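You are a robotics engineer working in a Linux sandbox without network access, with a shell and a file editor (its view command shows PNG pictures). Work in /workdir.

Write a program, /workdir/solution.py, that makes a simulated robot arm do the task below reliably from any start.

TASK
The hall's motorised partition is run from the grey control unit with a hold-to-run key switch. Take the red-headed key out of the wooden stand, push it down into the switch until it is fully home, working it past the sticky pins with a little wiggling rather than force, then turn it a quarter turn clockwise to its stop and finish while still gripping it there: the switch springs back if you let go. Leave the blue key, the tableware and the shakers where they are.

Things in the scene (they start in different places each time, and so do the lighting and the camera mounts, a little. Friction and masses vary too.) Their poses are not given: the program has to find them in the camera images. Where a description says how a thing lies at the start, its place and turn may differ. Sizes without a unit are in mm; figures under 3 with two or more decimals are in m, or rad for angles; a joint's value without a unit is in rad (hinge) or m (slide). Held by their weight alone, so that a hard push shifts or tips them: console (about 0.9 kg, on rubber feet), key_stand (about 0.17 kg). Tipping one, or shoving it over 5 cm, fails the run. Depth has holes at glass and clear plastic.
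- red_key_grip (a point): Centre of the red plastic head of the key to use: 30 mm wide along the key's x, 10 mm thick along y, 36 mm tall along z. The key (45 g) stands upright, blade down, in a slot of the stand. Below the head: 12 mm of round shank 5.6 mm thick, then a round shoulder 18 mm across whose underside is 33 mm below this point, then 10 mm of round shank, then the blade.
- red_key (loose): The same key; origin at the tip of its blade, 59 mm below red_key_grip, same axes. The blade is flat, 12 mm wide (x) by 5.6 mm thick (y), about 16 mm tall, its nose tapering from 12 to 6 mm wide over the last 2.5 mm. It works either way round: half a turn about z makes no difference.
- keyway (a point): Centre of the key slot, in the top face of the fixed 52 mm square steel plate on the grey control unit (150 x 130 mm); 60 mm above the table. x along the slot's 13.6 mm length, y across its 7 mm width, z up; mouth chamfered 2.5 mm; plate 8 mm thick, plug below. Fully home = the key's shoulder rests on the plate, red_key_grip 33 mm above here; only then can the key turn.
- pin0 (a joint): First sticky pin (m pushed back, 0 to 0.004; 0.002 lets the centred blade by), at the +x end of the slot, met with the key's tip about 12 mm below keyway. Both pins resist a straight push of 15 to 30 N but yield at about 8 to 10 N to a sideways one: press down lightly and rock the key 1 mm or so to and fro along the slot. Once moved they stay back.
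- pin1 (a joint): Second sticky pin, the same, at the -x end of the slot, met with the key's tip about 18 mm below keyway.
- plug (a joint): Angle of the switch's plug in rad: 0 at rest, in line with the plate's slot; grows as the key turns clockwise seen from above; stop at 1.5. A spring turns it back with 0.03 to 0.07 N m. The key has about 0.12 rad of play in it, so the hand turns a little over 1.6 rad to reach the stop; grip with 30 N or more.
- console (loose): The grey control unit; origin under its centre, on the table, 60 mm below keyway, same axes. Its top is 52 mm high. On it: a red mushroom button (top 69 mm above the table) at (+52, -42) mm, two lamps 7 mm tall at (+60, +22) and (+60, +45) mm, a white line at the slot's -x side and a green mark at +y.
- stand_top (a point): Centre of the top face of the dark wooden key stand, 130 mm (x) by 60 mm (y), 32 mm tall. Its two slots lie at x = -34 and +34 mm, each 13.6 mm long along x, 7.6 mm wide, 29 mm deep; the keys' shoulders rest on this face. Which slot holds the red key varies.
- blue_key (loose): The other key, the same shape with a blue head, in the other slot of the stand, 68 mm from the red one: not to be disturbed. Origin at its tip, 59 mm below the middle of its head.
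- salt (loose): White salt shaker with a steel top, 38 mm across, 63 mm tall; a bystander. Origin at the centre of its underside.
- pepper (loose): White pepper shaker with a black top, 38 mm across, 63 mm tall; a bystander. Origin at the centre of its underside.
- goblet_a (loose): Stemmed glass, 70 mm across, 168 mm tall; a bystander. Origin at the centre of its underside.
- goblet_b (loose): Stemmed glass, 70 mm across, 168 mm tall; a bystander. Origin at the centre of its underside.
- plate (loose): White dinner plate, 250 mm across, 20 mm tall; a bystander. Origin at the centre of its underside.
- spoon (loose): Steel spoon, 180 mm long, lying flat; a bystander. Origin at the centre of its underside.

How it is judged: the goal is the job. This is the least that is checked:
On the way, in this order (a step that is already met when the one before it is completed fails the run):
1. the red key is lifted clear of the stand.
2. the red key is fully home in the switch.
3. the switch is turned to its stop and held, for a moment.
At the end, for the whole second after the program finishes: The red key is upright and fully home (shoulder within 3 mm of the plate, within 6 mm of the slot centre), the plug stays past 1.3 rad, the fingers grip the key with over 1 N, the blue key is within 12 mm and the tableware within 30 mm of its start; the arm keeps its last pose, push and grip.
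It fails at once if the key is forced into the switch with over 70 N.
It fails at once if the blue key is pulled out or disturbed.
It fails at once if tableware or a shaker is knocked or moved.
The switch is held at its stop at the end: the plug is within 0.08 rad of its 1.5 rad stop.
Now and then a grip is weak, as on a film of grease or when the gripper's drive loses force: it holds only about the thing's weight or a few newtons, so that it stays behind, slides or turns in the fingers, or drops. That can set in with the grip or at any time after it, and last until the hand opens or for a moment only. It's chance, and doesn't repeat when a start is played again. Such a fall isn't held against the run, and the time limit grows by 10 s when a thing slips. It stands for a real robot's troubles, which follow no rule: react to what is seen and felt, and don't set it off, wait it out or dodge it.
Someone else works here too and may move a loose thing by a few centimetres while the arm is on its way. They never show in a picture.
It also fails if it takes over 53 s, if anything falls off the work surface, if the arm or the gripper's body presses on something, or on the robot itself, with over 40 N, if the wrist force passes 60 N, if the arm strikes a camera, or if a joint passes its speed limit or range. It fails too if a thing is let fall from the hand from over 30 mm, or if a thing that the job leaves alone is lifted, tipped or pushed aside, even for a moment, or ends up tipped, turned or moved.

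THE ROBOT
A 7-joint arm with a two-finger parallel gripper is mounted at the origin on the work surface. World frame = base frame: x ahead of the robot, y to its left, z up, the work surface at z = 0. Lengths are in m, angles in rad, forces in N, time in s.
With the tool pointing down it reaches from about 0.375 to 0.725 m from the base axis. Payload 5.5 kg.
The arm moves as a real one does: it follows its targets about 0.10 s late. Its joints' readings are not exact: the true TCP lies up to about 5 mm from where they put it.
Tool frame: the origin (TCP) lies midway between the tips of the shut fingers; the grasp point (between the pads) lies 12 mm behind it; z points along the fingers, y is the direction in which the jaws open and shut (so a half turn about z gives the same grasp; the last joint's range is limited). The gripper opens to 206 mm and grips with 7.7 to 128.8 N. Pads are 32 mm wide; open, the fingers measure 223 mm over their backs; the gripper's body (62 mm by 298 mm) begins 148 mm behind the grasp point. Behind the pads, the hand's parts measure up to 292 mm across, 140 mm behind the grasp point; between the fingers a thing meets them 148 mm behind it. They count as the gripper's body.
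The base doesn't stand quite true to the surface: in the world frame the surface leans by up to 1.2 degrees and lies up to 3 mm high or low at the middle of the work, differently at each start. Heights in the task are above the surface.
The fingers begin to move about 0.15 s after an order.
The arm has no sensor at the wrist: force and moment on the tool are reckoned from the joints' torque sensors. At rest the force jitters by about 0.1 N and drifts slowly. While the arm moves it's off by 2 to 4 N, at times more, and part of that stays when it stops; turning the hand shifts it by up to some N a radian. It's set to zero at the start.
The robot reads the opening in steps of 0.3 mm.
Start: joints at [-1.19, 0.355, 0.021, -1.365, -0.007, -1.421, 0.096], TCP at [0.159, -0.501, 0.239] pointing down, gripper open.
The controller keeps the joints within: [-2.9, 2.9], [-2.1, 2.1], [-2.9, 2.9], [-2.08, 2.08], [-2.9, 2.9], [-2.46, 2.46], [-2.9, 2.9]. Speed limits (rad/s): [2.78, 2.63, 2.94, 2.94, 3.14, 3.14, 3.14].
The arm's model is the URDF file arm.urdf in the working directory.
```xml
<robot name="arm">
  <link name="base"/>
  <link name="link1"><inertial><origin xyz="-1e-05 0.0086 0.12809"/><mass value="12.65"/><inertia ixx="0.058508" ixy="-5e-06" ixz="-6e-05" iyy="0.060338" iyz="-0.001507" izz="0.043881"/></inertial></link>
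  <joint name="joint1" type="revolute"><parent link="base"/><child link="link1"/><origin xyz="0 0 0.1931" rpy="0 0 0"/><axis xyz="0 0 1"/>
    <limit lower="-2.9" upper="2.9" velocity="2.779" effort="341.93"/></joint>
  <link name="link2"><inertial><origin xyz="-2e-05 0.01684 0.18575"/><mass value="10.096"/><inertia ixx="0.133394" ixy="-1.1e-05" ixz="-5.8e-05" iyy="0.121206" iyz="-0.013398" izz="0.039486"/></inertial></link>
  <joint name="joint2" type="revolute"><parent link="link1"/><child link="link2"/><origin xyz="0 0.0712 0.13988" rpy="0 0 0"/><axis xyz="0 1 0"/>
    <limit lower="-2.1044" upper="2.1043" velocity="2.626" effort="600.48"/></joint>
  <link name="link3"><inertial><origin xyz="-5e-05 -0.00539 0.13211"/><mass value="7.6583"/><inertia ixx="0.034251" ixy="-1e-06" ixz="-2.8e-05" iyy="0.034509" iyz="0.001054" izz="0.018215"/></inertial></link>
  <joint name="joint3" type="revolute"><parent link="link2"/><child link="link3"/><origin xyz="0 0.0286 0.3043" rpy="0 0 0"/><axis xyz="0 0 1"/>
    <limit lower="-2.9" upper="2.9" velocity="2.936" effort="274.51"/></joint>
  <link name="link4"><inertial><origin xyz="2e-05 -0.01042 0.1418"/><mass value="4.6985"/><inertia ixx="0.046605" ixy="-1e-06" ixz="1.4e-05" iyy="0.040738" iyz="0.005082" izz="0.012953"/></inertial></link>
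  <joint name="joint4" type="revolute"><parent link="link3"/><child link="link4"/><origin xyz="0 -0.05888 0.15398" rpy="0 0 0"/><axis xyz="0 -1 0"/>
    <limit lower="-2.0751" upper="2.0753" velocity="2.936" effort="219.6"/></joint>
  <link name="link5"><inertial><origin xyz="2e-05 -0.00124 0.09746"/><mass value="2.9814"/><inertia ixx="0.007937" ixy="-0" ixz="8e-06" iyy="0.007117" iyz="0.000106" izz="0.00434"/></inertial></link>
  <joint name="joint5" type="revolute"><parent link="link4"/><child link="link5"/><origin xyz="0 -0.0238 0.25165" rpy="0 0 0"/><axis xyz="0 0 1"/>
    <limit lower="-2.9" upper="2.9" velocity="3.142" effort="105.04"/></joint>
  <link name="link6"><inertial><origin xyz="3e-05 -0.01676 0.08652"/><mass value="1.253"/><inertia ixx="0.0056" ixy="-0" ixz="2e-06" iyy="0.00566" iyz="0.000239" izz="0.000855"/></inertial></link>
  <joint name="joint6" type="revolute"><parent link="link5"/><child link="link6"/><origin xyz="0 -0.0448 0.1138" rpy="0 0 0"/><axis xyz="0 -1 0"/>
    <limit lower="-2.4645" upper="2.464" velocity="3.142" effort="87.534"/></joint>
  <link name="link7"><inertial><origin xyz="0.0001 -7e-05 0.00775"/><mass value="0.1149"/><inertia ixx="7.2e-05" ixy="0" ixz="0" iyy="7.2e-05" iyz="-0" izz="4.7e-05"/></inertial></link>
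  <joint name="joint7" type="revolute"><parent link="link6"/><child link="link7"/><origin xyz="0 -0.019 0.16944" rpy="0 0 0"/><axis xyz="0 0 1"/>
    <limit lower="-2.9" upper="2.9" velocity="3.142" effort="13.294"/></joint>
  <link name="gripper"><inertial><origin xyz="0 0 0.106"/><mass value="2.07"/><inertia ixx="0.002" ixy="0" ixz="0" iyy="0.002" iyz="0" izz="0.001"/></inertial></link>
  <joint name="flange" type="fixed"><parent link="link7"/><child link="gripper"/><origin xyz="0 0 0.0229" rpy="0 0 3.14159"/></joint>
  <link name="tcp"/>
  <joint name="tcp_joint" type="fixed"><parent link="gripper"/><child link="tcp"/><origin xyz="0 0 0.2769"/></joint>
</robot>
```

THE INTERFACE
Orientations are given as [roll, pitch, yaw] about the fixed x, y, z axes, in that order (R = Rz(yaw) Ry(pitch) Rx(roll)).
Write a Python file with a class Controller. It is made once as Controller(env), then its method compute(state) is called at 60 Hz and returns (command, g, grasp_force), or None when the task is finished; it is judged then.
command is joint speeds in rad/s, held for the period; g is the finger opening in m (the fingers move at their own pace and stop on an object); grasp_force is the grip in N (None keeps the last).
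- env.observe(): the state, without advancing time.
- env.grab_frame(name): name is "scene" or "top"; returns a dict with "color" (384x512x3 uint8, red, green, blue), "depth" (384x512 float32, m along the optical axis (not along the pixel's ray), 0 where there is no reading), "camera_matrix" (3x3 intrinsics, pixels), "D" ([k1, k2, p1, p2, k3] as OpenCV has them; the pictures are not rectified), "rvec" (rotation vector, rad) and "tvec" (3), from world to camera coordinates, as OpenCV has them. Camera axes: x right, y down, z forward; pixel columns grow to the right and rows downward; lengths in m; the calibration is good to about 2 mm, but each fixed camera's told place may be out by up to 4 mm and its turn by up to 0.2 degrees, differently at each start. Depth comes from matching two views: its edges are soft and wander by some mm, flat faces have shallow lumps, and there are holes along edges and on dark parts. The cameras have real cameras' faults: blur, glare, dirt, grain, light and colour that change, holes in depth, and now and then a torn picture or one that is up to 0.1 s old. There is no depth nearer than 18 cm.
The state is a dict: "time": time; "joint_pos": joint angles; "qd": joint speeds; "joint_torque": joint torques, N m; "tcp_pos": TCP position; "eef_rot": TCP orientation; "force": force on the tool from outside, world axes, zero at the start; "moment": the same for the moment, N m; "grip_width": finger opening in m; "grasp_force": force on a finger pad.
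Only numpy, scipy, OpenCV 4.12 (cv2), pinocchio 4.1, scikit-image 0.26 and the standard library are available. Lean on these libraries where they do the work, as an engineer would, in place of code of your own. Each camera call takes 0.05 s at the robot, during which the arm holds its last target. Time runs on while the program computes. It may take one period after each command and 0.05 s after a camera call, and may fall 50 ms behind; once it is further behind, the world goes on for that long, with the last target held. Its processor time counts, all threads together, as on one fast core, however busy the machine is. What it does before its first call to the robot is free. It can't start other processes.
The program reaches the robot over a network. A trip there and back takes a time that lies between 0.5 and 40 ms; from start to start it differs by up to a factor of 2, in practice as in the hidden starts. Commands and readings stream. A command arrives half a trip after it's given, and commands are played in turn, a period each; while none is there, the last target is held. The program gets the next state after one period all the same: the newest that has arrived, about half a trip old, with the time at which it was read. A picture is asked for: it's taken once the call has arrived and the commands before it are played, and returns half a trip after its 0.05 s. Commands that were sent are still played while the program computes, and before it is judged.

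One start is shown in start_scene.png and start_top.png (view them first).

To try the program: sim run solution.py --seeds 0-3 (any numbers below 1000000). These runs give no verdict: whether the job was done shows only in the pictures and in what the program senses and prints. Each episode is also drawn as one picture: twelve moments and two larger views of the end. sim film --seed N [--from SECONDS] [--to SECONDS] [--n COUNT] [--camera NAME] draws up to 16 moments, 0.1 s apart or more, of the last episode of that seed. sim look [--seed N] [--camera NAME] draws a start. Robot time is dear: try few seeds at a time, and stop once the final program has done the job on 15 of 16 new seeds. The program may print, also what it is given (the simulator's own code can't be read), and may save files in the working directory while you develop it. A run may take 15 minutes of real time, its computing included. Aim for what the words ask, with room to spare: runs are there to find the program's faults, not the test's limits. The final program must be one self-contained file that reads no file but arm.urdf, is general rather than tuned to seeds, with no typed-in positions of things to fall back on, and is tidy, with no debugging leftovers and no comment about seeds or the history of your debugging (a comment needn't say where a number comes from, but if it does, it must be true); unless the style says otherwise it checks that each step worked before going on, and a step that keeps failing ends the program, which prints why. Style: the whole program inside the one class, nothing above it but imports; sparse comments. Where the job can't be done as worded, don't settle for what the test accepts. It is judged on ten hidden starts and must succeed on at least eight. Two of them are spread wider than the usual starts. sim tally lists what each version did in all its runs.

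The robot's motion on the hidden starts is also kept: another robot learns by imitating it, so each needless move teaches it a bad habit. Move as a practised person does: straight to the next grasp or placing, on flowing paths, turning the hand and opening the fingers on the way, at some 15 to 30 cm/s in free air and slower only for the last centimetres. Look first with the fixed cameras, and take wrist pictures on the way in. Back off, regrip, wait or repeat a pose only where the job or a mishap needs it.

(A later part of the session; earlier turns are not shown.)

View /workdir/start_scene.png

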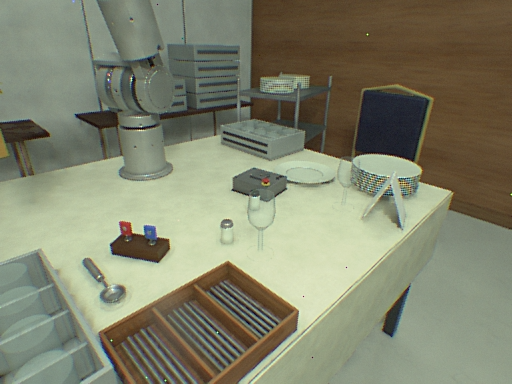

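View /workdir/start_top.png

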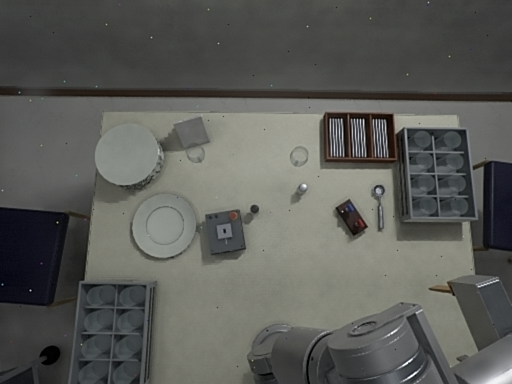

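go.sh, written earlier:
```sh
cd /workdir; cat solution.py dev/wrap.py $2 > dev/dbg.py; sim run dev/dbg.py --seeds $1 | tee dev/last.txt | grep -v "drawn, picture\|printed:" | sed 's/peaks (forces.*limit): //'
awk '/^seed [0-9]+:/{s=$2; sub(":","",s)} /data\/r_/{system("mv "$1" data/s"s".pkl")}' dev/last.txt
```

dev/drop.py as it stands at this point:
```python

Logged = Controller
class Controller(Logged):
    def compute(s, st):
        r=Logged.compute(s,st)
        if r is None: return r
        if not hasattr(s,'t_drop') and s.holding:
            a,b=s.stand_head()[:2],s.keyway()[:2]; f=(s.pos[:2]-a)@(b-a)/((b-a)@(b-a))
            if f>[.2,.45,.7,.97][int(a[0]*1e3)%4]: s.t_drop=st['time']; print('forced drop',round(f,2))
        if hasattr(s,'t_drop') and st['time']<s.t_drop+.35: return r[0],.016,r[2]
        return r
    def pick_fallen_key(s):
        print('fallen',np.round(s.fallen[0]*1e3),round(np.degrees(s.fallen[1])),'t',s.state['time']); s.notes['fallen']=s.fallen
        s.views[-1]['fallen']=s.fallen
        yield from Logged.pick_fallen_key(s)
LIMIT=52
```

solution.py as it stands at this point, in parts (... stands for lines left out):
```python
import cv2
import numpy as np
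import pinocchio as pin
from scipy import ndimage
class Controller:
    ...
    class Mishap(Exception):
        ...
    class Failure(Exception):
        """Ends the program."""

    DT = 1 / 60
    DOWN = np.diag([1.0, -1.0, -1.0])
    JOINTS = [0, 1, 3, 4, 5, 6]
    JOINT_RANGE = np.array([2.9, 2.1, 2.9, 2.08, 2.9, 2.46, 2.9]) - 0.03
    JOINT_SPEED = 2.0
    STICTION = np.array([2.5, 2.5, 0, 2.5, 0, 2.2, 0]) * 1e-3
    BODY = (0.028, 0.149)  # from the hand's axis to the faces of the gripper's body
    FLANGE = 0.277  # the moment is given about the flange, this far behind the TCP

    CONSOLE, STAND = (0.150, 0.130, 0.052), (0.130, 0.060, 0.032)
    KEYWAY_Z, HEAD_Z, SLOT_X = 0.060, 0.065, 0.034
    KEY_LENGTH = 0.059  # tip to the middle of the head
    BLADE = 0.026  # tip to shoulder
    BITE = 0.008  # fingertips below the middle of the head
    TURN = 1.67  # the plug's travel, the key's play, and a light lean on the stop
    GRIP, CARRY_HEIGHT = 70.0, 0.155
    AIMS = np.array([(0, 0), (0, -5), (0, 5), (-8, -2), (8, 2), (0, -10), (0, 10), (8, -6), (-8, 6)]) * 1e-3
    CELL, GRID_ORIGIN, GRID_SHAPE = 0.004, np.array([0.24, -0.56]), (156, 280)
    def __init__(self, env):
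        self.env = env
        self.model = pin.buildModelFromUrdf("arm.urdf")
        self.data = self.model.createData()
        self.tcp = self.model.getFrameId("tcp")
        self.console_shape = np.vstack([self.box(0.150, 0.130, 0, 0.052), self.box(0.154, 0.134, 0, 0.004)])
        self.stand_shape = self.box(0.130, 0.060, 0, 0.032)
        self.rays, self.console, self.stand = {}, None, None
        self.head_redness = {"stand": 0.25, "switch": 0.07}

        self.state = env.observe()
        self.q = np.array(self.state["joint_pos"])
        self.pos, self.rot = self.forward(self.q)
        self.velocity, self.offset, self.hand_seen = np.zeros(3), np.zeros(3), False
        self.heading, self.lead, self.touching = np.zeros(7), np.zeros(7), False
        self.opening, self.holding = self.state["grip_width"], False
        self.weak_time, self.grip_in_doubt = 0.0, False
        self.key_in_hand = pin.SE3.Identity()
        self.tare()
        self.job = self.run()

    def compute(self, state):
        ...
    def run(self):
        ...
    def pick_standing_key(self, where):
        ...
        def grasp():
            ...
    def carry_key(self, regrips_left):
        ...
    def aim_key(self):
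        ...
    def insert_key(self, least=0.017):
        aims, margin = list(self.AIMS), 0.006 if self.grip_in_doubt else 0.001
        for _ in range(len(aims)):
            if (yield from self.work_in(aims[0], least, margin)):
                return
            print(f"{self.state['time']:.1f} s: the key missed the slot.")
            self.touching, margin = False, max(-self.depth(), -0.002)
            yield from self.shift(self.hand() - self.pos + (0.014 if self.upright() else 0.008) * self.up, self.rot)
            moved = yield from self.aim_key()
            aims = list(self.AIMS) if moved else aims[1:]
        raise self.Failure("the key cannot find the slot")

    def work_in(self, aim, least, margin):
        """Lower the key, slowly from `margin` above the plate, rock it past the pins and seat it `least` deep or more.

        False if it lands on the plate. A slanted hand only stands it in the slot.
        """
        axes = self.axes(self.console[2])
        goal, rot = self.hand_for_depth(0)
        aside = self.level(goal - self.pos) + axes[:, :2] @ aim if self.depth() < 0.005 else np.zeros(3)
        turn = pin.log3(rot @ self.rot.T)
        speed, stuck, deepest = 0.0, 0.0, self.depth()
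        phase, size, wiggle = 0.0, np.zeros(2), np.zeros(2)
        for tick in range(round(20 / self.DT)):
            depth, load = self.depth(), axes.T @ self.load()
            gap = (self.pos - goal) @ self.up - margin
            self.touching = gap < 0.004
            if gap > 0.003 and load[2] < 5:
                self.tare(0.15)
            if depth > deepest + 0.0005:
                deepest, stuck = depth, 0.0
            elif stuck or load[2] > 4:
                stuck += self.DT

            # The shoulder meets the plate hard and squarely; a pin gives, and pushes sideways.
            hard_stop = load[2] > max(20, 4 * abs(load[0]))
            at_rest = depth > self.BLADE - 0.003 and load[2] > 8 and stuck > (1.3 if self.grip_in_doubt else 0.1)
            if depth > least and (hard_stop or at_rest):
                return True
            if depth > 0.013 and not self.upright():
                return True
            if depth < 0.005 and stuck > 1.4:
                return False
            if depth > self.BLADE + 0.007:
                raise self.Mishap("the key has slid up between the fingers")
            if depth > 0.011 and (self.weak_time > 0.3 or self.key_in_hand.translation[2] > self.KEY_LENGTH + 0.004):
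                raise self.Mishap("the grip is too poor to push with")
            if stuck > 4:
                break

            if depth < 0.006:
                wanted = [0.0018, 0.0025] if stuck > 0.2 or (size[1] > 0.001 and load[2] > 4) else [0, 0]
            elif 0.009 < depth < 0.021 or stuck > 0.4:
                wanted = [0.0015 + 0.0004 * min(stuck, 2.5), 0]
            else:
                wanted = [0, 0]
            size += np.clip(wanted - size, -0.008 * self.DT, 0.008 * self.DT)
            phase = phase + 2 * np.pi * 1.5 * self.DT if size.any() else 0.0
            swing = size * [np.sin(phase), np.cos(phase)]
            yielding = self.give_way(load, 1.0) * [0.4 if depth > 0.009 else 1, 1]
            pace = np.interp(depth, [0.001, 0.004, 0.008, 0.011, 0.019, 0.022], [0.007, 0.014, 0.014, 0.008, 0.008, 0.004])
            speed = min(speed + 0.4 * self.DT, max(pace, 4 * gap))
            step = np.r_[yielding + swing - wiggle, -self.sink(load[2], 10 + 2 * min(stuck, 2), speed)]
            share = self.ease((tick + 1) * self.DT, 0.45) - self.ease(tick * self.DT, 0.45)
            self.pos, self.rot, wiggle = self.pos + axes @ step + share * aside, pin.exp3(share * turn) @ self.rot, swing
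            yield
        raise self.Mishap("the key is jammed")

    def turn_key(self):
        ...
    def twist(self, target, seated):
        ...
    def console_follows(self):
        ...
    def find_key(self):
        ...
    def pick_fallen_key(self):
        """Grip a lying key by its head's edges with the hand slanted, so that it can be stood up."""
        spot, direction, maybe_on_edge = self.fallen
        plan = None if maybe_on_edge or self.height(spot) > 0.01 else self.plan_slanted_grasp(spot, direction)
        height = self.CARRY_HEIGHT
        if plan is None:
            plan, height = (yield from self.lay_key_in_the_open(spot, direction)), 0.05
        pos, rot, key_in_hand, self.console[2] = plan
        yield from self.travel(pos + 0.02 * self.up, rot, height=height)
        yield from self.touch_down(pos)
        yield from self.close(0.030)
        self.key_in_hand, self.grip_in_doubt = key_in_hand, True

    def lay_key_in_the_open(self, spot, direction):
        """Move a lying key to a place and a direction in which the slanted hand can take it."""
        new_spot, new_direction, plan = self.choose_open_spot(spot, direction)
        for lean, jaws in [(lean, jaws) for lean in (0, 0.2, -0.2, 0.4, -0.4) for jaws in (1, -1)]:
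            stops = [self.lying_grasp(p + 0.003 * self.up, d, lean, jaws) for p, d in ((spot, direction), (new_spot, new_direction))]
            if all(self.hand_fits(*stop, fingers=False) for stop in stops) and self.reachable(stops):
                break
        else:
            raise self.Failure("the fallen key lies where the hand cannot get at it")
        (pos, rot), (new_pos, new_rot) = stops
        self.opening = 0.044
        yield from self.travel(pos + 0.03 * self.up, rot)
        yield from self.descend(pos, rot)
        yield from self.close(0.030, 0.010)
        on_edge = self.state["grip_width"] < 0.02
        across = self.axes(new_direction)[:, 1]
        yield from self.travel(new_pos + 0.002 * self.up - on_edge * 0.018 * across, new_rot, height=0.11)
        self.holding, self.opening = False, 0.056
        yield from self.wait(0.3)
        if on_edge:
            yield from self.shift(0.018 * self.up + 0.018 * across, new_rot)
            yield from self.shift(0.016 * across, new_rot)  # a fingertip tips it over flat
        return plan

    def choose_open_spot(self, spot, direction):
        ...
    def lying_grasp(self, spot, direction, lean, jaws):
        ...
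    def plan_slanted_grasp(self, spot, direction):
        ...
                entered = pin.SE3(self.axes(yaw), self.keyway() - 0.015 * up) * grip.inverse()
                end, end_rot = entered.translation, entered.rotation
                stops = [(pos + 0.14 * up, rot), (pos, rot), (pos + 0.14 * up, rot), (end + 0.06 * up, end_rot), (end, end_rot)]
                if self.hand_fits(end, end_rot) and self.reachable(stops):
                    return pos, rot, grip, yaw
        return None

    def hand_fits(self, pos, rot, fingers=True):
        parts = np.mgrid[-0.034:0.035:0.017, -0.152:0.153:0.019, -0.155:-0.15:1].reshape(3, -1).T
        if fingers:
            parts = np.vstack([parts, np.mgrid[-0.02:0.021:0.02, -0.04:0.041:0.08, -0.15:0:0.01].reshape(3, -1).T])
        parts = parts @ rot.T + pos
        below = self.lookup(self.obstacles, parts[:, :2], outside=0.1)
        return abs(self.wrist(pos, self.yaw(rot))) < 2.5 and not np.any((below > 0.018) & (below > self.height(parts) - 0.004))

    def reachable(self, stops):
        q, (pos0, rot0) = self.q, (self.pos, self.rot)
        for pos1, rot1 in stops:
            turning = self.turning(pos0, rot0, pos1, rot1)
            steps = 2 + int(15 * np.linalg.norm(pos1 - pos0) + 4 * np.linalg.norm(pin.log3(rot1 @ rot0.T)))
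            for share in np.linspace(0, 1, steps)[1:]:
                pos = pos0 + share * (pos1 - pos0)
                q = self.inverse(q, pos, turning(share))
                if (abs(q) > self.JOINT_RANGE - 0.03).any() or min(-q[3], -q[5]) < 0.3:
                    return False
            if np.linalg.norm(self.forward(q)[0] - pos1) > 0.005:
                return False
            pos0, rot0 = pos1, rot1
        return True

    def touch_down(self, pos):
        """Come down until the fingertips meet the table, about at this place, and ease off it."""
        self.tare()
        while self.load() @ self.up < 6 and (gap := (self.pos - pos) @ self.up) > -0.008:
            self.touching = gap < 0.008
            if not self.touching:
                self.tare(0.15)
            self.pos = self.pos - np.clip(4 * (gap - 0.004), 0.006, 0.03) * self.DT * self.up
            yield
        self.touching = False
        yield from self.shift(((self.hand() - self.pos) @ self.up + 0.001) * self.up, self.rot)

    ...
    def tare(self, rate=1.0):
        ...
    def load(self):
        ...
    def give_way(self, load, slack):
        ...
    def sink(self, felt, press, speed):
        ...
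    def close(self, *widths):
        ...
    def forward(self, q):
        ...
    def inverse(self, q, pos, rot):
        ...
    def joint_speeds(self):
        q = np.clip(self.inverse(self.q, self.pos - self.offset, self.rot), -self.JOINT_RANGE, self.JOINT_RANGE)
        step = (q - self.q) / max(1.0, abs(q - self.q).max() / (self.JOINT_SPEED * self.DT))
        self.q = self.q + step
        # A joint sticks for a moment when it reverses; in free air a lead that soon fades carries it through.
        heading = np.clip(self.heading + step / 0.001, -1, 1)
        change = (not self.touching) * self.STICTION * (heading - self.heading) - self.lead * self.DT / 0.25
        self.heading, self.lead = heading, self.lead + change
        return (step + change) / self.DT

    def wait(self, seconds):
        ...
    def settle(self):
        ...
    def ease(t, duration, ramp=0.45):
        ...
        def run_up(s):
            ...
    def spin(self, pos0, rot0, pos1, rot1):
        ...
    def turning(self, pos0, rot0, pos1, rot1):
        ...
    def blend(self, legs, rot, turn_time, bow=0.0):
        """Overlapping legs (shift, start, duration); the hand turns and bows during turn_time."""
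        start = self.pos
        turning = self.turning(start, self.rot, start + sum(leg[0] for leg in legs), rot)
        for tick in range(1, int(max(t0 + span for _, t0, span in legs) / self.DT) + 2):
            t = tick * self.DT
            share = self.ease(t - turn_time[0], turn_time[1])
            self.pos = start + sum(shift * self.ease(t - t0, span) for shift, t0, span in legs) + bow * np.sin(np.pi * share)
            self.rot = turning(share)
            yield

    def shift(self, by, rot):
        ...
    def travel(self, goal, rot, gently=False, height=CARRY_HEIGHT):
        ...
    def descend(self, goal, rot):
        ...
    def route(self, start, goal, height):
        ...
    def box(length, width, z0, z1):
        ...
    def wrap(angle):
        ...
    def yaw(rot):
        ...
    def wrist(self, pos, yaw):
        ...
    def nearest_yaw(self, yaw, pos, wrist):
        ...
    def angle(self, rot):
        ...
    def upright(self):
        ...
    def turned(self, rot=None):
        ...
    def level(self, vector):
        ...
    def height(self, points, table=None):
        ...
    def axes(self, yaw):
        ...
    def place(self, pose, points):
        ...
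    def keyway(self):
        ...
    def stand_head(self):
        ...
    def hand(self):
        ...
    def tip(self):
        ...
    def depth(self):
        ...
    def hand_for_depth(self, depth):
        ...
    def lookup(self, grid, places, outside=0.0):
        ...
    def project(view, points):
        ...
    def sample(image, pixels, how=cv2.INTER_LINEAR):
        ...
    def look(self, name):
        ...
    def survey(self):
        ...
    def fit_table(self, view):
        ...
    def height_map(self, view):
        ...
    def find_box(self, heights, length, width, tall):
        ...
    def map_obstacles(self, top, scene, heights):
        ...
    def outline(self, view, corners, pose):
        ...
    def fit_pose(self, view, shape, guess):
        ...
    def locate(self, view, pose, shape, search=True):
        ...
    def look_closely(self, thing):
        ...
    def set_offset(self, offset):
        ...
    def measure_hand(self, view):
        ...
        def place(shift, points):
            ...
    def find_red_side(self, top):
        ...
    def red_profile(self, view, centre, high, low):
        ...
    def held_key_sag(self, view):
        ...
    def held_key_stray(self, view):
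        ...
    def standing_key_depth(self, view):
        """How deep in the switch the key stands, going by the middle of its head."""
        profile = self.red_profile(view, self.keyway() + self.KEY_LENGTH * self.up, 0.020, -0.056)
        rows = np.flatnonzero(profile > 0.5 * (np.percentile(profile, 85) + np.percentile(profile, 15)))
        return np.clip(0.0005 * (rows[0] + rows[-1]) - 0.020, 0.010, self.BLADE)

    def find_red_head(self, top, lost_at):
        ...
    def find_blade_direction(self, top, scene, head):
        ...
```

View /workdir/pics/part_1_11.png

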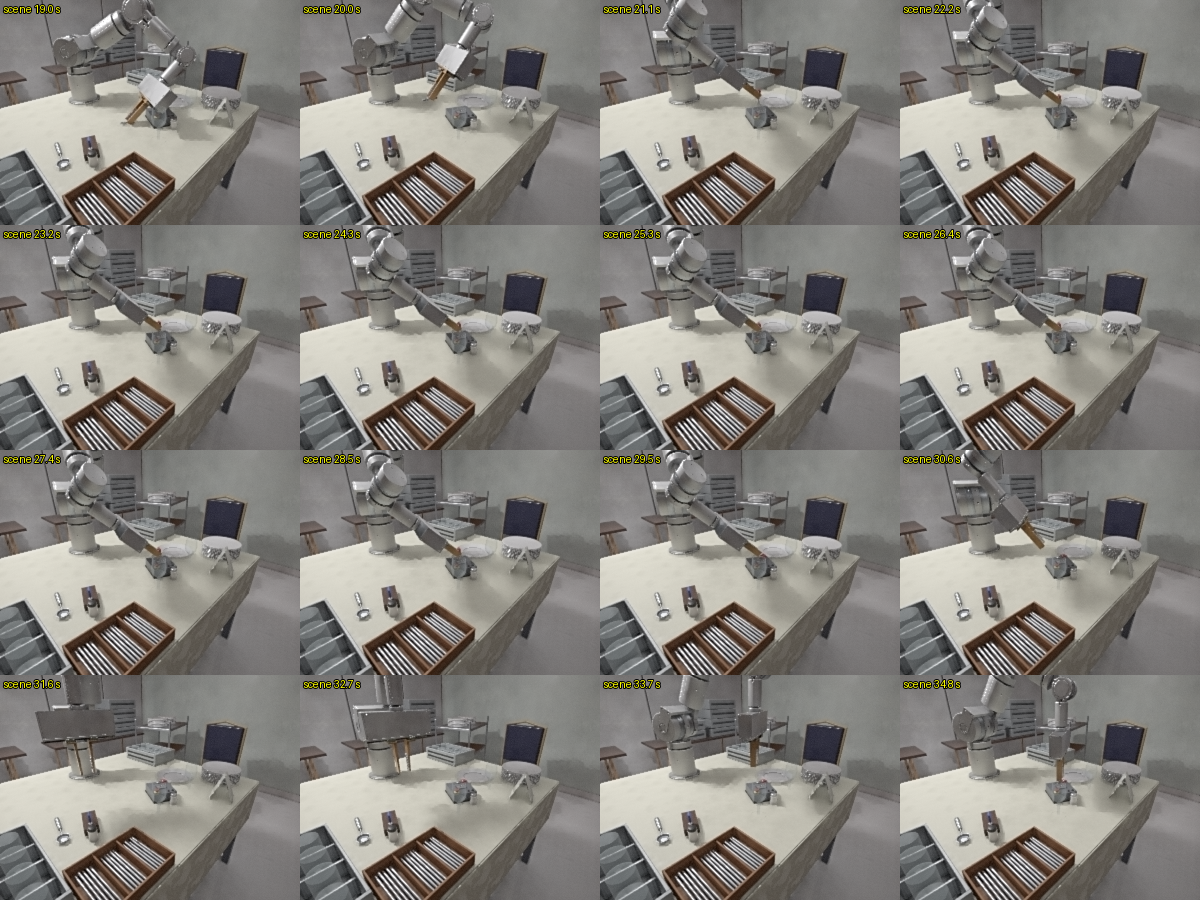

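```bash
cd /workdir; python - <<'E'
exec(open('dev/ed.py').read())
rep("if depth < 0.005 and stuck > 1.4:","if depth < mouth and stuck > 1.4:")
rep("            if depth < 0.006:\n","            if depth < mouth:\n")
rep("elif 0.009 < depth < 0.021 or stuck > 0.4:","elif 0.009 < depth < 0.021 or stuck > 0.4:")
rep("        speed, stuck, deepest = 0.0, 0.0, self.depth()\n","        speed, stuck, deepest, mouth = 0.0, 0.0, self.depth(), 0.006 if self.upright() else 0.011\n")
rep("if depth > 0.013 and not self.upright():","if depth > 0.014 and not self.upright():")
rep('''            self.touching, margin = False, max(-self.depth(), -0.002)
''','''            self.touching, margin = False, 0.001
            if not self.upright():
                self.key_in_hand.translation -= self.depth() * self.rot.T @ self.up * -1
''' .replace("-= self.depth() * self.rot.T @ self.up * -1","+= self.depth() * self.rot.T @ self.up"))
rep("np.clip(0.0005 * (rows[0] + rows[-1]) - 0.020, 0.010, self.BLADE)","np.clip(0.0005 * (rows[0] + rows[-1]) - 0.023, 0.010, self.BLADE)")
rep("if all(self.hand_fits(*stop, fingers=False) for stop in stops)","if all(self.hand_fits(*stop, tight=True) for stop in stops)")
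rep('''        yield from self.descend(pos, rot)
        yield from self.close(0.030, 0.010)''','''        yield from self.touch_down(pos) if self.height(spot) > 0.01 else self.descend(pos, rot)
        yield from self.close(0.030, 0.010)''')
a=s.index("    def hand_fits"); b=s.index("    def reachable")
s=s[:a]+'''    def hand_fits(self, pos, rot, tight=False):
        """Whether the open fingers, the gripper's body and the last joint all have room in this pose."""
        body = np.mgrid[-0.034:0.035:0.017, -0.152:0.153:0.019, -0.155:-0.15:1].reshape(3, -1).T
        fingers = np.mgrid[-0.016:0.017:0.016, -1:2:2, -0.15:0:0.01].reshape(3, -1).T * [1, 0.03 if tight else 0.042, 1]
        for parts, blur in ((body, -0.004), (fingers, 0.02 if tight else 0.0)):
            parts = parts @ rot.T + pos
            if (self.lookup(self.obstacles, parts[:, :2], outside=0.1) > np.maximum(self.height(parts) + blur, 0.018)).any():
                return False
        return abs(self.wrist(pos, self.yaw(rot))) < 2.5

'''+s[b:]
rep("fingertips meet the table, about at this place,","fingertips meet the surface, at about this place,")
rep("self.touching = gap < 0.008","self.touching = gap < early + 0.004")
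rep("np.clip(4 * (gap - 0.004), 0.006, 0.03)","np.clip(4 * (gap - early), 0.006, 0.03)")
rep("def touch_down(self, pos):","def touch_down(self, pos, early):")
rep("at about this place, and ease","up to `early` above this place, and ease")
rep("self.touch_down(pos) if","self.touch_down(pos, 0.012) if"); rep("self.touch_down(pos)\n","self.touch_down(pos, 0.004)\n")
rep('''        for tick in range(1, int(max(t0 + span for _, t0, span in legs) / self.DT) + 2):
            t = tick * self.DT
''','''        t, rate = 0.0, 1.0
        while t < max(t0 + span for _, t0, span in legs):
            rate = np.clip(rate / max(self.strain / 0.7, 0.95), 0.1, 1)
            t += rate * self.DT
''')
rep('''        step = (q - self.q) / max(1.0, abs(q - self.q).max() / (self.JOINT_SPEED * self.DT))
''','''        self.strain = abs(q - self.q).max() / (self.JOINT_SPEED * self.DT)
        step = (q - self.q) / max(1.0, self.strain)
''')
rep("JOINT_SPEED = 2.0","JOINT_SPEED = 2.3")
rep("self.heading, self.lead, self.touching = np.zeros(7), np.zeros(7), False","self.heading, self.lead, self.strain, self.touching = np.zeros(7), np.zeros(7), 0.0, False")
rep('"""Overlapping legs (shift, start, duration); the hand turns and bows during turn_time."""','"""Overlapping legs (shift, start, duration), slowed if a joint strains; the hand turns and bows during turn_time."""')
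save()
E
sed -i 's/\[.2,.45,.7,.97\]/[.2,.45,.7,.85]/' dev/drop.py; bash dev/go.sh 10,11,13,14 dev/drop.py
```

```text
seed 10: ran (39.18 s, 0.33 s of it while the program computed)
  {'wrist_N': 37.76, 'joint_speed': 0.57}
    stand [ 0.1  0.1 -0. ]  [[6.3, 5.9, 0.9]]
    forced drop 0.85
    7.6 s: the key has left the fingers; gripping afresh.
    fallen [533.  73.   3.] 189 t 9.975
    console [0.1 0.1 0.1]  None
    stray -6.1
    console [ 0.1 -0.5 -0.3]  [[4.8, 4.6, 1.0]]
    standing depth 11.0
    Done: the key is home and held at the stop.
    data/r_1799222783510923973.pkl
seed 11: ran (39.53 s, 0.32 s of it while the program computed)
  {'wrist_N': 56.36, 'joint_speed': 0.39}
    stand [ 0.1 -0.1 -0. ]  [[6.5, 0.3, 0.8]]
    forced drop 0.7
    6.9 s: the key has left the fingers; gripping afresh.
    fallen [545.  54.  -1.] 306 t 9.3167
    12.8 s: the fingers came down on something; gripping afresh.
    fallen [537.  49.  -1.] 309 t 15.975
    19.5 s: the fingers came down on something; gripping afresh.
    fallen [529.  43.  -1.] 312 t 22.7417
    26.3 s: the fingers came down on something; gripping afresh.
    fallen [518.  35.  -1.] 312 t 29.6
    33.2 s: the fingers came down on something; gripping afresh.
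    Stopped: the red key is nowhere to be seen.
    data/r_1799222779600463666.pkl
seed 13: stopped at 18.20 s: the force at the wrist passed 60 N (18.2 s, 0.16 s of it while the program computed)
  {'wrist_N': 62.5, 'joint_speed': 0.24}
    stand [ 0.3 -0.2 -0. ]  [[2.0, 3.0, 1.1]]
    forced drop 0.48
    6.7 s: the key has left the fingers; gripping afresh.
    fallen [562. 283.   2.] 159 t 9.05
    12.4 s: the fingers came down on something; gripping afresh.
    fallen [561. 283.   2.] 153 t 15.1667
    18.1 s: the fingers came down on something; gripping afresh.
seed 14: ran (53.62 s, 0.34 s of it while the program computed)
  {'wrist_N': 24.57, 'joint_speed': 0.58}
    stand [-0.   0.1 -0.1]  [[1.8, 4.5, 0.2]]
    4.1 s: the grip failed with the key still in the stand; closing again.
    5.3 s: the grip failed with the key still in the stand; closing again.
    forced drop 0.46
    8.6 s: the key has left the fingers; gripping afresh.
    fallen [500.  34.   1.] 207 t 10.7833
    15.7 s: the fingers did not close on the key's head; gripping afresh.
    fallen [501.  32.   1.] 201 t 18.275
    console [-0.1  0.1 -0.1]  None
    stray -3.4
    36.9 s: the key missed the slot.
    console [ 0.1 -0.1 -0.1]  None
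    stray -0.1
    40.5 s: the key missed the slot.
    console [-0.   0.1  0.4]  None
    stray -0.5
    console [-0.5  3.  -0.2]  [[0.9, 5.1, 0.2], [-0.7, 3.0, 0.2]]
    standing depth 11.5
    dev timeout
    data/r_1799222805642588663.pkl
4 run
```

```bash
cd /workdir && sed -n 1,480p solution.py
```

```bash
cd /workdir && sed -n '481,$p' solution.py
```

```bash
cd /workdir && cat dev/go.sh dev/wrap.py dev/drop.py dev/sum.py dev/vf.py dev/ed.py; sim tally
```

```text
import cv2
import numpy as np
import pinocchio as pin
from scipy import ndimage


class Controller:
    """Takes the red key from its stand, works it into the switch, turns it and holds it.

    Places are reckoned in the scene camera's idea of the world. That camera also measures
    how far the hand is from where the joints put it (self.offset), so both errors cancel.
    The job is a generator that sets the hand's target and yields once per control period.
    """

    class Mishap(Exception):
        """Calls for finding the key and gripping it afresh."""

    class Failure(Exception):
        """Ends the program."""

    DT = 1 / 60
    DOWN = np.diag([1.0, -1.0, -1.0])
    JOINTS = [0, 1, 3, 4, 5, 6]
    JOINT_RANGE = np.array([2.9, 2.1, 2.9, 2.08, 2.9, 2.46, 2.9]) - 0.03
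    JOINT_SPEED = 2.3
    STICTION = np.array([2.5, 2.5, 0, 2.5, 0, 2.2, 0]) * 1e-3
    BODY = (0.028, 0.149)  # from the hand's axis to the faces of the gripper's body
    FLANGE = 0.277  # the moment is given about the flange, this far behind the TCP

    CONSOLE, STAND = (0.150, 0.130, 0.052), (0.130, 0.060, 0.032)
    KEYWAY_Z, HEAD_Z, SLOT_X = 0.060, 0.065, 0.034
    KEY_LENGTH = 0.059  # tip to the middle of the head
    BLADE = 0.026  # tip to shoulder
    BITE = 0.008  # fingertips below the middle of the head
    TURN = 1.67  # the plug's travel, the key's play, and a light lean on the stop
    GRIP, CARRY_HEIGHT = 70.0, 0.155
    AIMS = np.array([(0, 0), (0, -5), (0, 5), (-8, -2), (8, 2), (0, -10), (0, 10), (8, -6), (-8, 6)]) * 1e-3

    CELL, GRID_ORIGIN, GRID_SHAPE = 0.004, np.array([0.24, -0.56]), (156, 280)

    def __init__(self, env):
        self.env = env
        self.model = pin.buildModelFromUrdf("arm.urdf")
        self.data = self.model.createData()
        self.tcp = self.model.getFrameId("tcp")
        self.console_shape = np.vstack([self.box(0.150, 0.130, 0, 0.052), self.box(0.154, 0.134, 0, 0.004)])
        self.stand_shape = self.box(0.130, 0.060, 0, 0.032)
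        self.rays, self.console, self.stand = {}, None, None
        self.head_redness = {"stand": 0.25, "switch": 0.07}

        self.state = env.observe()
        self.q = np.array(self.state["joint_pos"])
        self.pos, self.rot = self.forward(self.q)
        self.velocity, self.offset, self.hand_seen = np.zeros(3), np.zeros(3), False
        self.heading, self.lead, self.strain, self.touching = np.zeros(7), np.zeros(7), 0.0, False
        self.opening, self.holding = self.state["grip_width"], False
        self.weak_time, self.grip_in_doubt = 0.0, False
        self.key_in_hand = pin.SE3.Identity()
        self.tare()
        self.job = self.run()

    def compute(self, state):
        self.state = state
        weak = self.holding and state["grasp_force"] < 0.7 * self.GRIP
        self.weak_time = self.weak_time + self.DT if weak else 0.0
        self.grip_in_doubt |= weak
        before = self.pos - self.offset
        try:
            if self.holding and state["grip_width"] < 0.004:
                self.job.throw(self.Mishap("the key has left the fingers"))
            else:
                next(self.job)
        except StopIteration:
            print("Done: the key is home and held at the stop.")
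            return None
        except self.Failure as why:
            print(f"Stopped: {why}.")
            return None
        self.velocity = (self.pos - self.offset - before) / self.DT
        return self.joint_speeds(), self.opening, self.GRIP

    # ---- the job ----

    def run(self):
        self.survey()
        where, trouble = "stand", None
        for _ in range(6):
            try:
                if where == "fallen":
                    yield from self.pick_fallen_key()
                else:
                    yield from self.pick_standing_key(where)
                if where != "switch":
                    yield from self.carry_key(regrips_left=2 if where == "stand" else 0)
                yield from self.insert_key()
                if where != "fallen":
                    yield from self.turn_key()
                    return
            except self.Mishap as why:
                trouble = why
                print(f"{self.state['time']:.1f} s: {why}; gripping afresh.")
            where = yield from self.find_key()
        raise self.Failure(f"too many mishaps, the last being that {trouble}")

    def pick_standing_key(self, where):
        depth = self.BLADE

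        def grasp():
            self.console[2] = self.nearest_yaw(self.console[2], self.console, -0.52)
            if where == "switch":
                head, yaw = self.keyway() + (self.KEY_LENGTH - depth) * self.up, self.console[2]
            else:
                head = self.stand_head()
                yaw = self.nearest_yaw(self.stand[2], head, np.clip(self.wrist(self.console, self.console[2]), -1.1, 1.1))
            return head - self.BITE * self.up, self.axes(yaw) @ self.DOWN

        self.opening = 0.040
        goal, rot = grasp()
        if np.linalg.norm((goal - self.pos)[:2]) + 0.1 * self.angle(rot) > 0.03:
            yield from self.travel(goal + 0.055 * self.up, rot)
        view = yield from self.look_closely("console" if where == "switch" else "stand")
        if where == "switch":
            depth = self.standing_key_depth(view)
        else:
            self.head_redness["stand"] = self.red_profile(view, self.stand_head(), 0.014, 0.004).mean()
        goal, rot = grasp()
        yield from self.descend(goal, rot)
        yield from self.close(0.010)
        tip = rot.T @ (goal - self.hand()) * [1, 0, 1] + [0, 0, self.KEY_LENGTH - self.BITE]
        self.key_in_hand, self.grip_in_doubt = pin.SE3(self.DOWN, tip), where == "switch"

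    def carry_key(self, regrips_left):
        start = self.pos
        for _ in self.travel(*self.hand_for_depth(-0.03), gently=True):
            if regrips_left and self.weak_time > 0.05 and (self.pos - start) @ self.up < 0.014:
                break
            yield
        else:
            yield from self.aim_key()
            return
        print(f"{self.state['time']:.1f} s: the grip failed with the key still in the stand; closing again.")
        self.holding, self.grip_in_doubt, self.opening = False, False, 0.025
        yield from self.wait(0.2)
        yield from self.shift(start - self.pos, self.rot)
        yield from self.close(0.010)
        yield from self.carry_key(regrips_left - 1)

    def aim_key(self):
        """Look at the switch, the hand and the key in it, and follow if they moved. Tells whether they had."""
        before = self.hand_for_depth(0)[0]
        view = yield from self.look_closely("console")
        if self.upright():
            slid = self.held_key_sag(view)
            if slid > 0.004:
                self.key_in_hand.translation[2] += slid
                self.grip_in_doubt = True
        # The key can be off centre only along the jaws' faces; the rest is the hand's error.
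        aside, stray = self.held_key_stray(view)
        sliding = self.level(self.rot[:, 0]) / np.linalg.norm(self.level(self.rot[:, 0]))
        stray /= 0.7 + 2 * (aside @ sliding) ** 2
        self.key_in_hand.translation += 2 * (aside @ sliding) * stray * self.rot.T @ sliding
        self.set_offset(self.offset + 0.6 * stray * aside)
        goal, rot = self.hand_for_depth(0)
        moved = np.linalg.norm(goal - before) > 0.004
        if np.linalg.norm((goal - before)[:2]) > 0.006 or self.angle(rot) > 0.04:
            yield from self.shift(self.level(goal - self.pos), rot)
        return moved

    def insert_key(self, least=0.017):
        aims, margin = list(self.AIMS), 0.006 if self.grip_in_doubt else 0.001
        for _ in range(len(aims)):
            if (yield from self.work_in(aims[0], least, margin)):
                return
            print(f"{self.state['time']:.1f} s: the key missed the slot.")
            self.touching, margin = False, 0.001
            if not self.upright():
                self.key_in_hand.translation += self.depth() * self.rot.T @ self.up
            yield from self.shift(self.hand() - self.pos + (0.014 if self.upright() else 0.008) * self.up, self.rot)
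            moved = yield from self.aim_key()
            aims = list(self.AIMS) if moved else aims[1:]
        raise self.Failure("the key cannot find the slot")

    def work_in(self, aim, least, margin):
        """Lower the key, slowly from `margin` above the plate, rock it past the pins and seat it `least` deep or more.

        False if it lands on the plate. A slanted hand only stands it in the slot.
        """
        axes = self.axes(self.console[2])
        goal, rot = self.hand_for_depth(0)
        aside = self.level(goal - self.pos) + axes[:, :2] @ aim if self.depth() < 0.005 else np.zeros(3)
        turn = pin.log3(rot @ self.rot.T)
        speed, stuck, deepest, mouth = 0.0, 0.0, self.depth(), 0.006 if self.upright() else 0.011
        phase, size, wiggle = 0.0, np.zeros(2), np.zeros(2)
        for tick in range(round(20 / self.DT)):
            depth, load = self.depth(), axes.T @ self.load()
            gap = (self.pos - goal) @ self.up - margin
            self.touching = gap < 0.004
            if gap > 0.003 and load[2] < 5:
                self.tare(0.15)
            if depth > deepest + 0.0005:
                deepest, stuck = depth, 0.0
            elif stuck or load[2] > 4:
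                stuck += self.DT

            # The shoulder meets the plate hard and squarely; a pin gives, and pushes sideways.
            hard_stop = load[2] > max(20, 4 * abs(load[0]))
            at_rest = depth > self.BLADE - 0.003 and load[2] > 8 and stuck > (1.3 if self.grip_in_doubt else 0.1)
            if depth > least and (hard_stop or at_rest):
                return True
            if depth > 0.014 and not self.upright():
                return True
            if depth < mouth and stuck > 1.4:
                return False
            if depth > self.BLADE + 0.007:
                raise self.Mishap("the key has slid up between the fingers")
            if depth > 0.011 and (self.weak_time > 0.3 or self.key_in_hand.translation[2] > self.KEY_LENGTH + 0.004):
                raise self.Mishap("the grip is too poor to push with")
            if stuck > 4:
                break

            if depth < mouth:
                wanted = [0.0018, 0.0025] if stuck > 0.2 or (size[1] > 0.001 and load[2] > 4) else [0, 0]
            elif 0.009 < depth < 0.021 or stuck > 0.4:
                wanted = [0.0015 + 0.0004 * min(stuck, 2.5), 0]
            else:
                wanted = [0, 0]
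            size += np.clip(wanted - size, -0.008 * self.DT, 0.008 * self.DT)
            phase = phase + 2 * np.pi * 1.5 * self.DT if size.any() else 0.0
            swing = size * [np.sin(phase), np.cos(phase)]
            yielding = self.give_way(load, 1.0) * [0.4 if depth > 0.009 else 1, 1]
            pace = np.interp(depth, [0.001, 0.004, 0.008, 0.011, 0.019, 0.022], [0.007, 0.014, 0.014, 0.008, 0.008, 0.004])
            speed = min(speed + 0.4 * self.DT, max(pace, 4 * gap))
            step = np.r_[yielding + swing - wiggle, -self.sink(load[2], 10 + 2 * min(stuck, 2), speed)]
            share = self.ease((tick + 1) * self.DT, 0.45) - self.ease(tick * self.DT, 0.45)
            self.pos, self.rot, wiggle = self.pos + axes @ step + share * aside, pin.exp3(share * turn) @ self.rot, swing
            yield
        raise self.Mishap("the key is jammed")

    def turn_key(self):
        for _ in range(3):
            seated = self.depth()
            if (yield from self.twist(self.TURN, seated)):
                self.console = self.locate(self.look("scene"), self.console, self.console_shape)
                yield
                if abs(self.turned() - self.TURN) < 0.04 and not self.weak_time and self.state["grip_width"] < 0.012:
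                    return
                if abs(self.turned() - self.TURN) < 0.2 and not self.weak_time:
                    continue
            weak = self.weak_time > 0
            yield from self.twist(0.0, seated)
            if weak:
                raise self.Mishap("the grip is too weak to hold the switch")
            print(f"{self.state['time']:.1f} s: the key will not turn; it is not home yet.")
            self.grip_in_doubt = True
            yield from self.insert_key(least=seated + 0.0015)
        raise self.Mishap("the key will not turn to the stop")

    def twist(self, target, seated):
        """Turn the seated key to an angle, keeping it lightly down. False if it balks or the grip fails."""
        axes = self.axes(self.console[2])
        angle, speed, given, relief, held = self.turned(self.rot), 0.0, np.zeros(2), 0.0, 0.0
        forward, self.touching = target > 0, False
        while held < 0.2 or (relief > 0.001 and held < 1):
            if forward and self.weak_time > 0.3:
                return False
            load = axes.T @ self.load()
            freedom = np.interp(load[2], [24, 36], [1, 0.2])
            speed = min(speed + 3 * self.DT, freedom * (0.8 if forward and angle < 0.4 else 1.1), np.sqrt(4 * abs(target - angle)))
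            step = np.clip(target - angle, -speed * self.DT, speed * self.DT)
            if angle < 0.4 <= angle + step and self.console_follows():
                return False
            angle += step
            held += self.DT * (abs(target - angle) < 1e-4)

            aside = np.clip(given + freedom * self.give_way(load, 2.5), -0.007, 0.007) - given
            given += aside
            # Once turned, the blade lies under the plate: rising any further would lift the unit.
            relief += (np.clip(0.00011 * (load[2] - 10), -0.0002, 0.003) - relief) * self.DT / 0.5
            rise = (self.hand_for_depth(seated - relief)[0] - self.pos) @ self.up
            rot = pin.exp3(-step * self.up) @ self.rot
            about_key = (self.rot - rot) @ self.key_in_hand.translation
            self.pos = self.pos + about_key + axes @ np.r_[aside, min(rise, 0.015 * self.DT)]
            self.rot = rot
            yield
        return True

    def console_follows(self):
        """A key that is not home turns the whole unit, with too little torque to feel, so look."""
        for _ in range(2):
            found = self.locate(self.look("scene"), self.console, self.console_shape)
            if self.console[2] - found[2] < 0.05:
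                return False
        self.console = found
        return True

    # ---- getting the key back ----

    def find_key(self):
        """Let go, and tell where the key is: in the stand, in the switch, or fallen."""
        self.holding = self.touching = False
        self.opening, lost_at, velocity = 0.046, self.pos, self.velocity * [1, 1, self.velocity[2] > 0]
        for share in np.linspace(1, 0, 12):
            self.pos = self.pos + share * velocity * self.DT * (np.linalg.norm(velocity) > 0.04)
            yield
        for _ in range(30):
            if self.state["grip_width"] < 0.040:
                yield
        places = {"switch": self.keyway() + 0.040 * self.up, "stand": self.stand_head()}
        for where, head in places.items():
            if np.linalg.norm((head - lost_at)[:2]) < 0.03:
                rise = self.height(head) + 0.045 - self.height(self.pos)
                if rise > 0.005:
                    yield from self.shift(rise * self.up, self.rot)
                yield from self.settle()
                if self.red_profile(self.look("scene"), head, 0.014, 0.004).mean() > 0.7 * self.head_redness[where]:
                    return where

        bearing = np.arctan2(lost_at[1], lost_at[0])
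        for swing in (0.7, 1.3):
            aside = bearing + (swing if bearing < -0.15 else -swing)
            yield from self.travel(np.array([0.44 * np.cos(aside), 0.44 * np.sin(aside), 0.17]), self.axes(aside) @ self.DOWN)
            top, scene = self.look("top"), self.look("scene")
            head = self.find_red_head(top, lost_at)
            if head is not None:
                break
        else:
            raise self.Failure("the red key is nowhere to be seen")
        for where, place in places.items():
            if np.linalg.norm((head - place)[:2]) < 0.012 and (head - place) @ self.up > -0.02:
                return where
        support = 0.0
        for pose, size in ((self.stand, self.STAND), (self.console, self.CONSOLE)):
            if (abs((head - self.place(pose, np.zeros(3))) @ self.axes(pose[2]))[:2] < np.array(size[:2]) / 2).all():
                support = size[2]
        below = head + (support - self.height(head)) * self.up
        self.fallen = below, self.find_blade_direction(top, scene, head), self.height(head) - support > 0.017
        return "fallen"

    def pick_fallen_key(self):
        """Grip a lying key by its head's edges with the hand slanted, so that it can be stood up."""
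        spot, direction, maybe_on_edge = self.fallen
        plan = None if maybe_on_edge or self.height(spot) > 0.01 else self.plan_slanted_grasp(spot, direction)
        height = self.CARRY_HEIGHT
        if plan is None:
            plan, height = (yield from self.lay_key_in_the_open(spot, direction)), 0.05
        pos, rot, key_in_hand, self.console[2] = plan
        yield from self.travel(pos + 0.02 * self.up, rot, height=height)
        yield from self.touch_down(pos, 0.004)
        yield from self.close(0.030)
        self.key_in_hand, self.grip_in_doubt = key_in_hand, True

    def lay_key_in_the_open(self, spot, direction):
        """Move a lying key to a place and a direction in which the slanted hand can take it."""
        new_spot, new_direction, plan = self.choose_open_spot(spot, direction)
        for lean, jaws in [(lean, jaws) for lean in (0, 0.2, -0.2, 0.4, -0.4) for jaws in (1, -1)]:
            stops = [self.lying_grasp(p + 0.003 * self.up, d, lean, jaws) for p, d in ((spot, direction), (new_spot, new_direction))]
            if all(self.hand_fits(*stop, tight=True) for stop in stops) and self.reachable(stops):
                break
        else:
            raise self.Failure("the fallen key lies where the hand cannot get at it")
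        (pos, rot), (new_pos, new_rot) = stops
        self.opening = 0.044
        yield from self.travel(pos + 0.03 * self.up, rot)
        yield from self.touch_down(pos, 0.012) if self.height(spot) > 0.01 else self.descend(pos, rot)
        yield from self.close(0.030, 0.010)
        on_edge = self.state["grip_width"] < 0.02
        across = self.axes(new_direction)[:, 1]
        yield from self.travel(new_pos + 0.002 * self.up - on_edge * 0.018 * across, new_rot, height=0.11)
        self.holding, self.opening = False, 0.056
        yield from self.wait(0.3)
        if on_edge:
            yield from self.shift(0.018 * self.up + 0.018 * across, new_rot)
            yield from self.shift(0.016 * across, new_rot)  # a fingertip tips it over flat
        return plan

    def choose_open_spot(self, spot, direction):
        spots = np.mgrid[0.38:0.66:0.03, -0.33:0.34:0.03].reshape(2, -1).T
        spots = spots[self.lookup(ndimage.maximum_filter(self.obstacles, 31), spots) < 0.018]
        options = [(place, self.console[2] + side + skew, abs(skew)) for place in spots
                   for side in (-np.pi / 2, np.pi / 2) for skew in (0, -0.45, 0.45)]
        options.sort(key=lambda o: 8 * np.linalg.norm(o[0] - spot[:2]) + abs(self.wrap(o[1] - direction)) + o[2])
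        for place, new_direction, _ in options[:300]:
            new_spot = self.place(np.r_[place, 0], np.zeros(3))
            if self.hand_fits(*self.lying_grasp(new_spot, new_direction, 0, None)):
                plan = self.plan_slanted_grasp(new_spot, new_direction)
                if plan:
                    return new_spot, new_direction, plan
        raise self.Failure("there is no room to stand the fallen key up")

    def lying_grasp(self, spot, direction, lean, jaws):
        """Hand pose with the fingertips down on this spot, slanting by `lean` towards the key's blade."""
        along, across, up = self.axes(direction).T
        approach = np.sin(lean) * along - np.cos(lean) * up
        across = across * (jaws or (1 if abs(self.wrist(spot, direction)) > np.pi / 2 else -1))
        pos = spot + 0.016 * abs(np.sin(lean)) * up + 0.012 * lean * along
        return pos, np.c_[np.cross(across, approach), across, approach]

    def plan_slanted_grasp(self, spot, direction):
        """Hand pose, grip and switch yaw that let a lying key be both taken and put in; else None."""
        along, _, up = self.axes(direction).T
        if not 0.42 < np.linalg.norm((spot - 0.33 * along)[:2]) < 0.82:  # where the wrist would be
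            return None
        blade = np.cos(0.08) * along + np.sin(0.08) * up  # the shoulder props the blade up a little
        for jaws in (1, -1):
            pos, rot = self.lying_grasp(spot + 0.001 * up, direction, np.pi / 4, jaws)
            if not self.hand_fits(pos, rot):
                continue
            key = pin.SE3(np.c_[rot[:, 1], np.cross(rot[:, 1], blade), -blade], spot + 0.0065 * up + self.KEY_LENGTH * blade)
            grip = pin.SE3(rot, pos).actInv(key)
            for yaw in sorted(self.console[2] + np.array([0, np.pi]), key=lambda a: -self.axes(a)[:, 0] @ rot[:, 1]):
                entered = pin.SE3(self.axes(yaw), self.keyway() - 0.015 * up) * grip.inverse()
                end, end_rot = entered.translation, entered.rotation
                stops = [(pos + 0.14 * up, rot), (pos, rot), (pos + 0.14 * up, rot), (end + 0.06 * up, end_rot), (end, end_rot)]
                if self.hand_fits(end, end_rot) and self.reachable(stops):
                    return pos, rot, grip, yaw
        return None

    def hand_fits(self, pos, rot, tight=False):
        """Whether the open fingers, the gripper's body and the last joint all have room in this pose."""
        body = np.mgrid[-0.034:0.035:0.017, -0.152:0.153:0.019, -0.155:-0.15:1].reshape(3, -1).T
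        fingers = np.mgrid[-0.016:0.017:0.016, -1:2:2, -0.15:0:0.01].reshape(3, -1).T * [1, 0.03 if tight else 0.042, 1]
        for parts, blur in ((body, -0.004), (fingers, 0.02 if tight else 0.0)):
            parts = parts @ rot.T + pos
            if (self.lookup(self.obstacles, parts[:, :2], outside=0.1) > np.maximum(self.height(parts) + blur, 0.018)).any():
                return False
        return abs(self.wrist(pos, self.yaw(rot))) < 2.5

    def reachable(self, stops):
        q, (pos0, rot0) = self.q, (self.pos, self.rot)
        for pos1, rot1 in stops:
            turning = self.turning(pos0, rot0, pos1, rot1)
            steps = 2 + int(15 * np.linalg.norm(pos1 - pos0) + 4 * np.linalg.norm(pin.log3(rot1 @ rot0.T)))
            for share in np.linspace(0, 1, steps)[1:]:
                pos = pos0 + share * (pos1 - pos0)
                q = self.inverse(q, pos, turning(share))
                if (abs(q) > self.JOINT_RANGE - 0.03).any() or min(-q[3], -q[5]) < 0.3:
                    return False
            if np.linalg.norm(self.forward(q)[0] - pos1) > 0.005:
                return False
            pos0, rot0 = pos1, rot1
        return True

    def touch_down(self, pos, early):
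        """Come down until the fingertips meet the surface, up to `early` above this place, and ease off it."""
        self.tare()
        while self.load() @ self.up < 6 and (gap := (self.pos - pos) @ self.up) > -0.008:
            self.touching = gap < early + 0.004
            if not self.touching:
                self.tare(0.15)
            self.pos = self.pos - np.clip(4 * (gap - early), 0.006, 0.03) * self.DT * self.up
            yield
        self.touching = False
        yield from self.shift(((self.hand() - self.pos) @ self.up + 0.001) * self.up, self.rot)

    # ---- touch and grip ----

    def tare(self, rate=1.0):
        wrench = np.r_[self.state["force"], self.state["moment"]]
        self.zero = wrench if rate == 1 else self.zero + rate * (wrench - self.zero)

    def load(self):
        """Force on the key's tip, leaning on the moment, which is the steadier reading."""
        wrench = np.r_[self.state["force"], self.state["moment"]] - self.zero
        lever = pin.skew(self.rot @ (self.key_in_hand.translation + [0, 0, self.FLANGE]))
        return np.linalg.solve(np.eye(3) + 50 * lever.T @ lever, wrench[:3] + 50 * lever.T @ wrench[3:])

    def give_way(self, load, slack):
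        excess = load[:2] - np.clip(load[:2], -slack, slack)
        return np.clip(0.0008 * excess, -0.006, 0.006) * self.DT

    def sink(self, felt, press, speed):
        """One period's descent: at this speed while free, and towards this pressing force in contact."""
        return np.clip(0.0004 * (press - felt) + speed * np.clip((5 - felt) / 2, 0, 1), -0.008, speed) * self.DT

    def close(self, *widths):
        for _ in range(3):
            opening, self.opening = self.opening, 0.0
            for _ in range(45):
                if self.state["grasp_force"] < 0.1:
                    self.tare()
```

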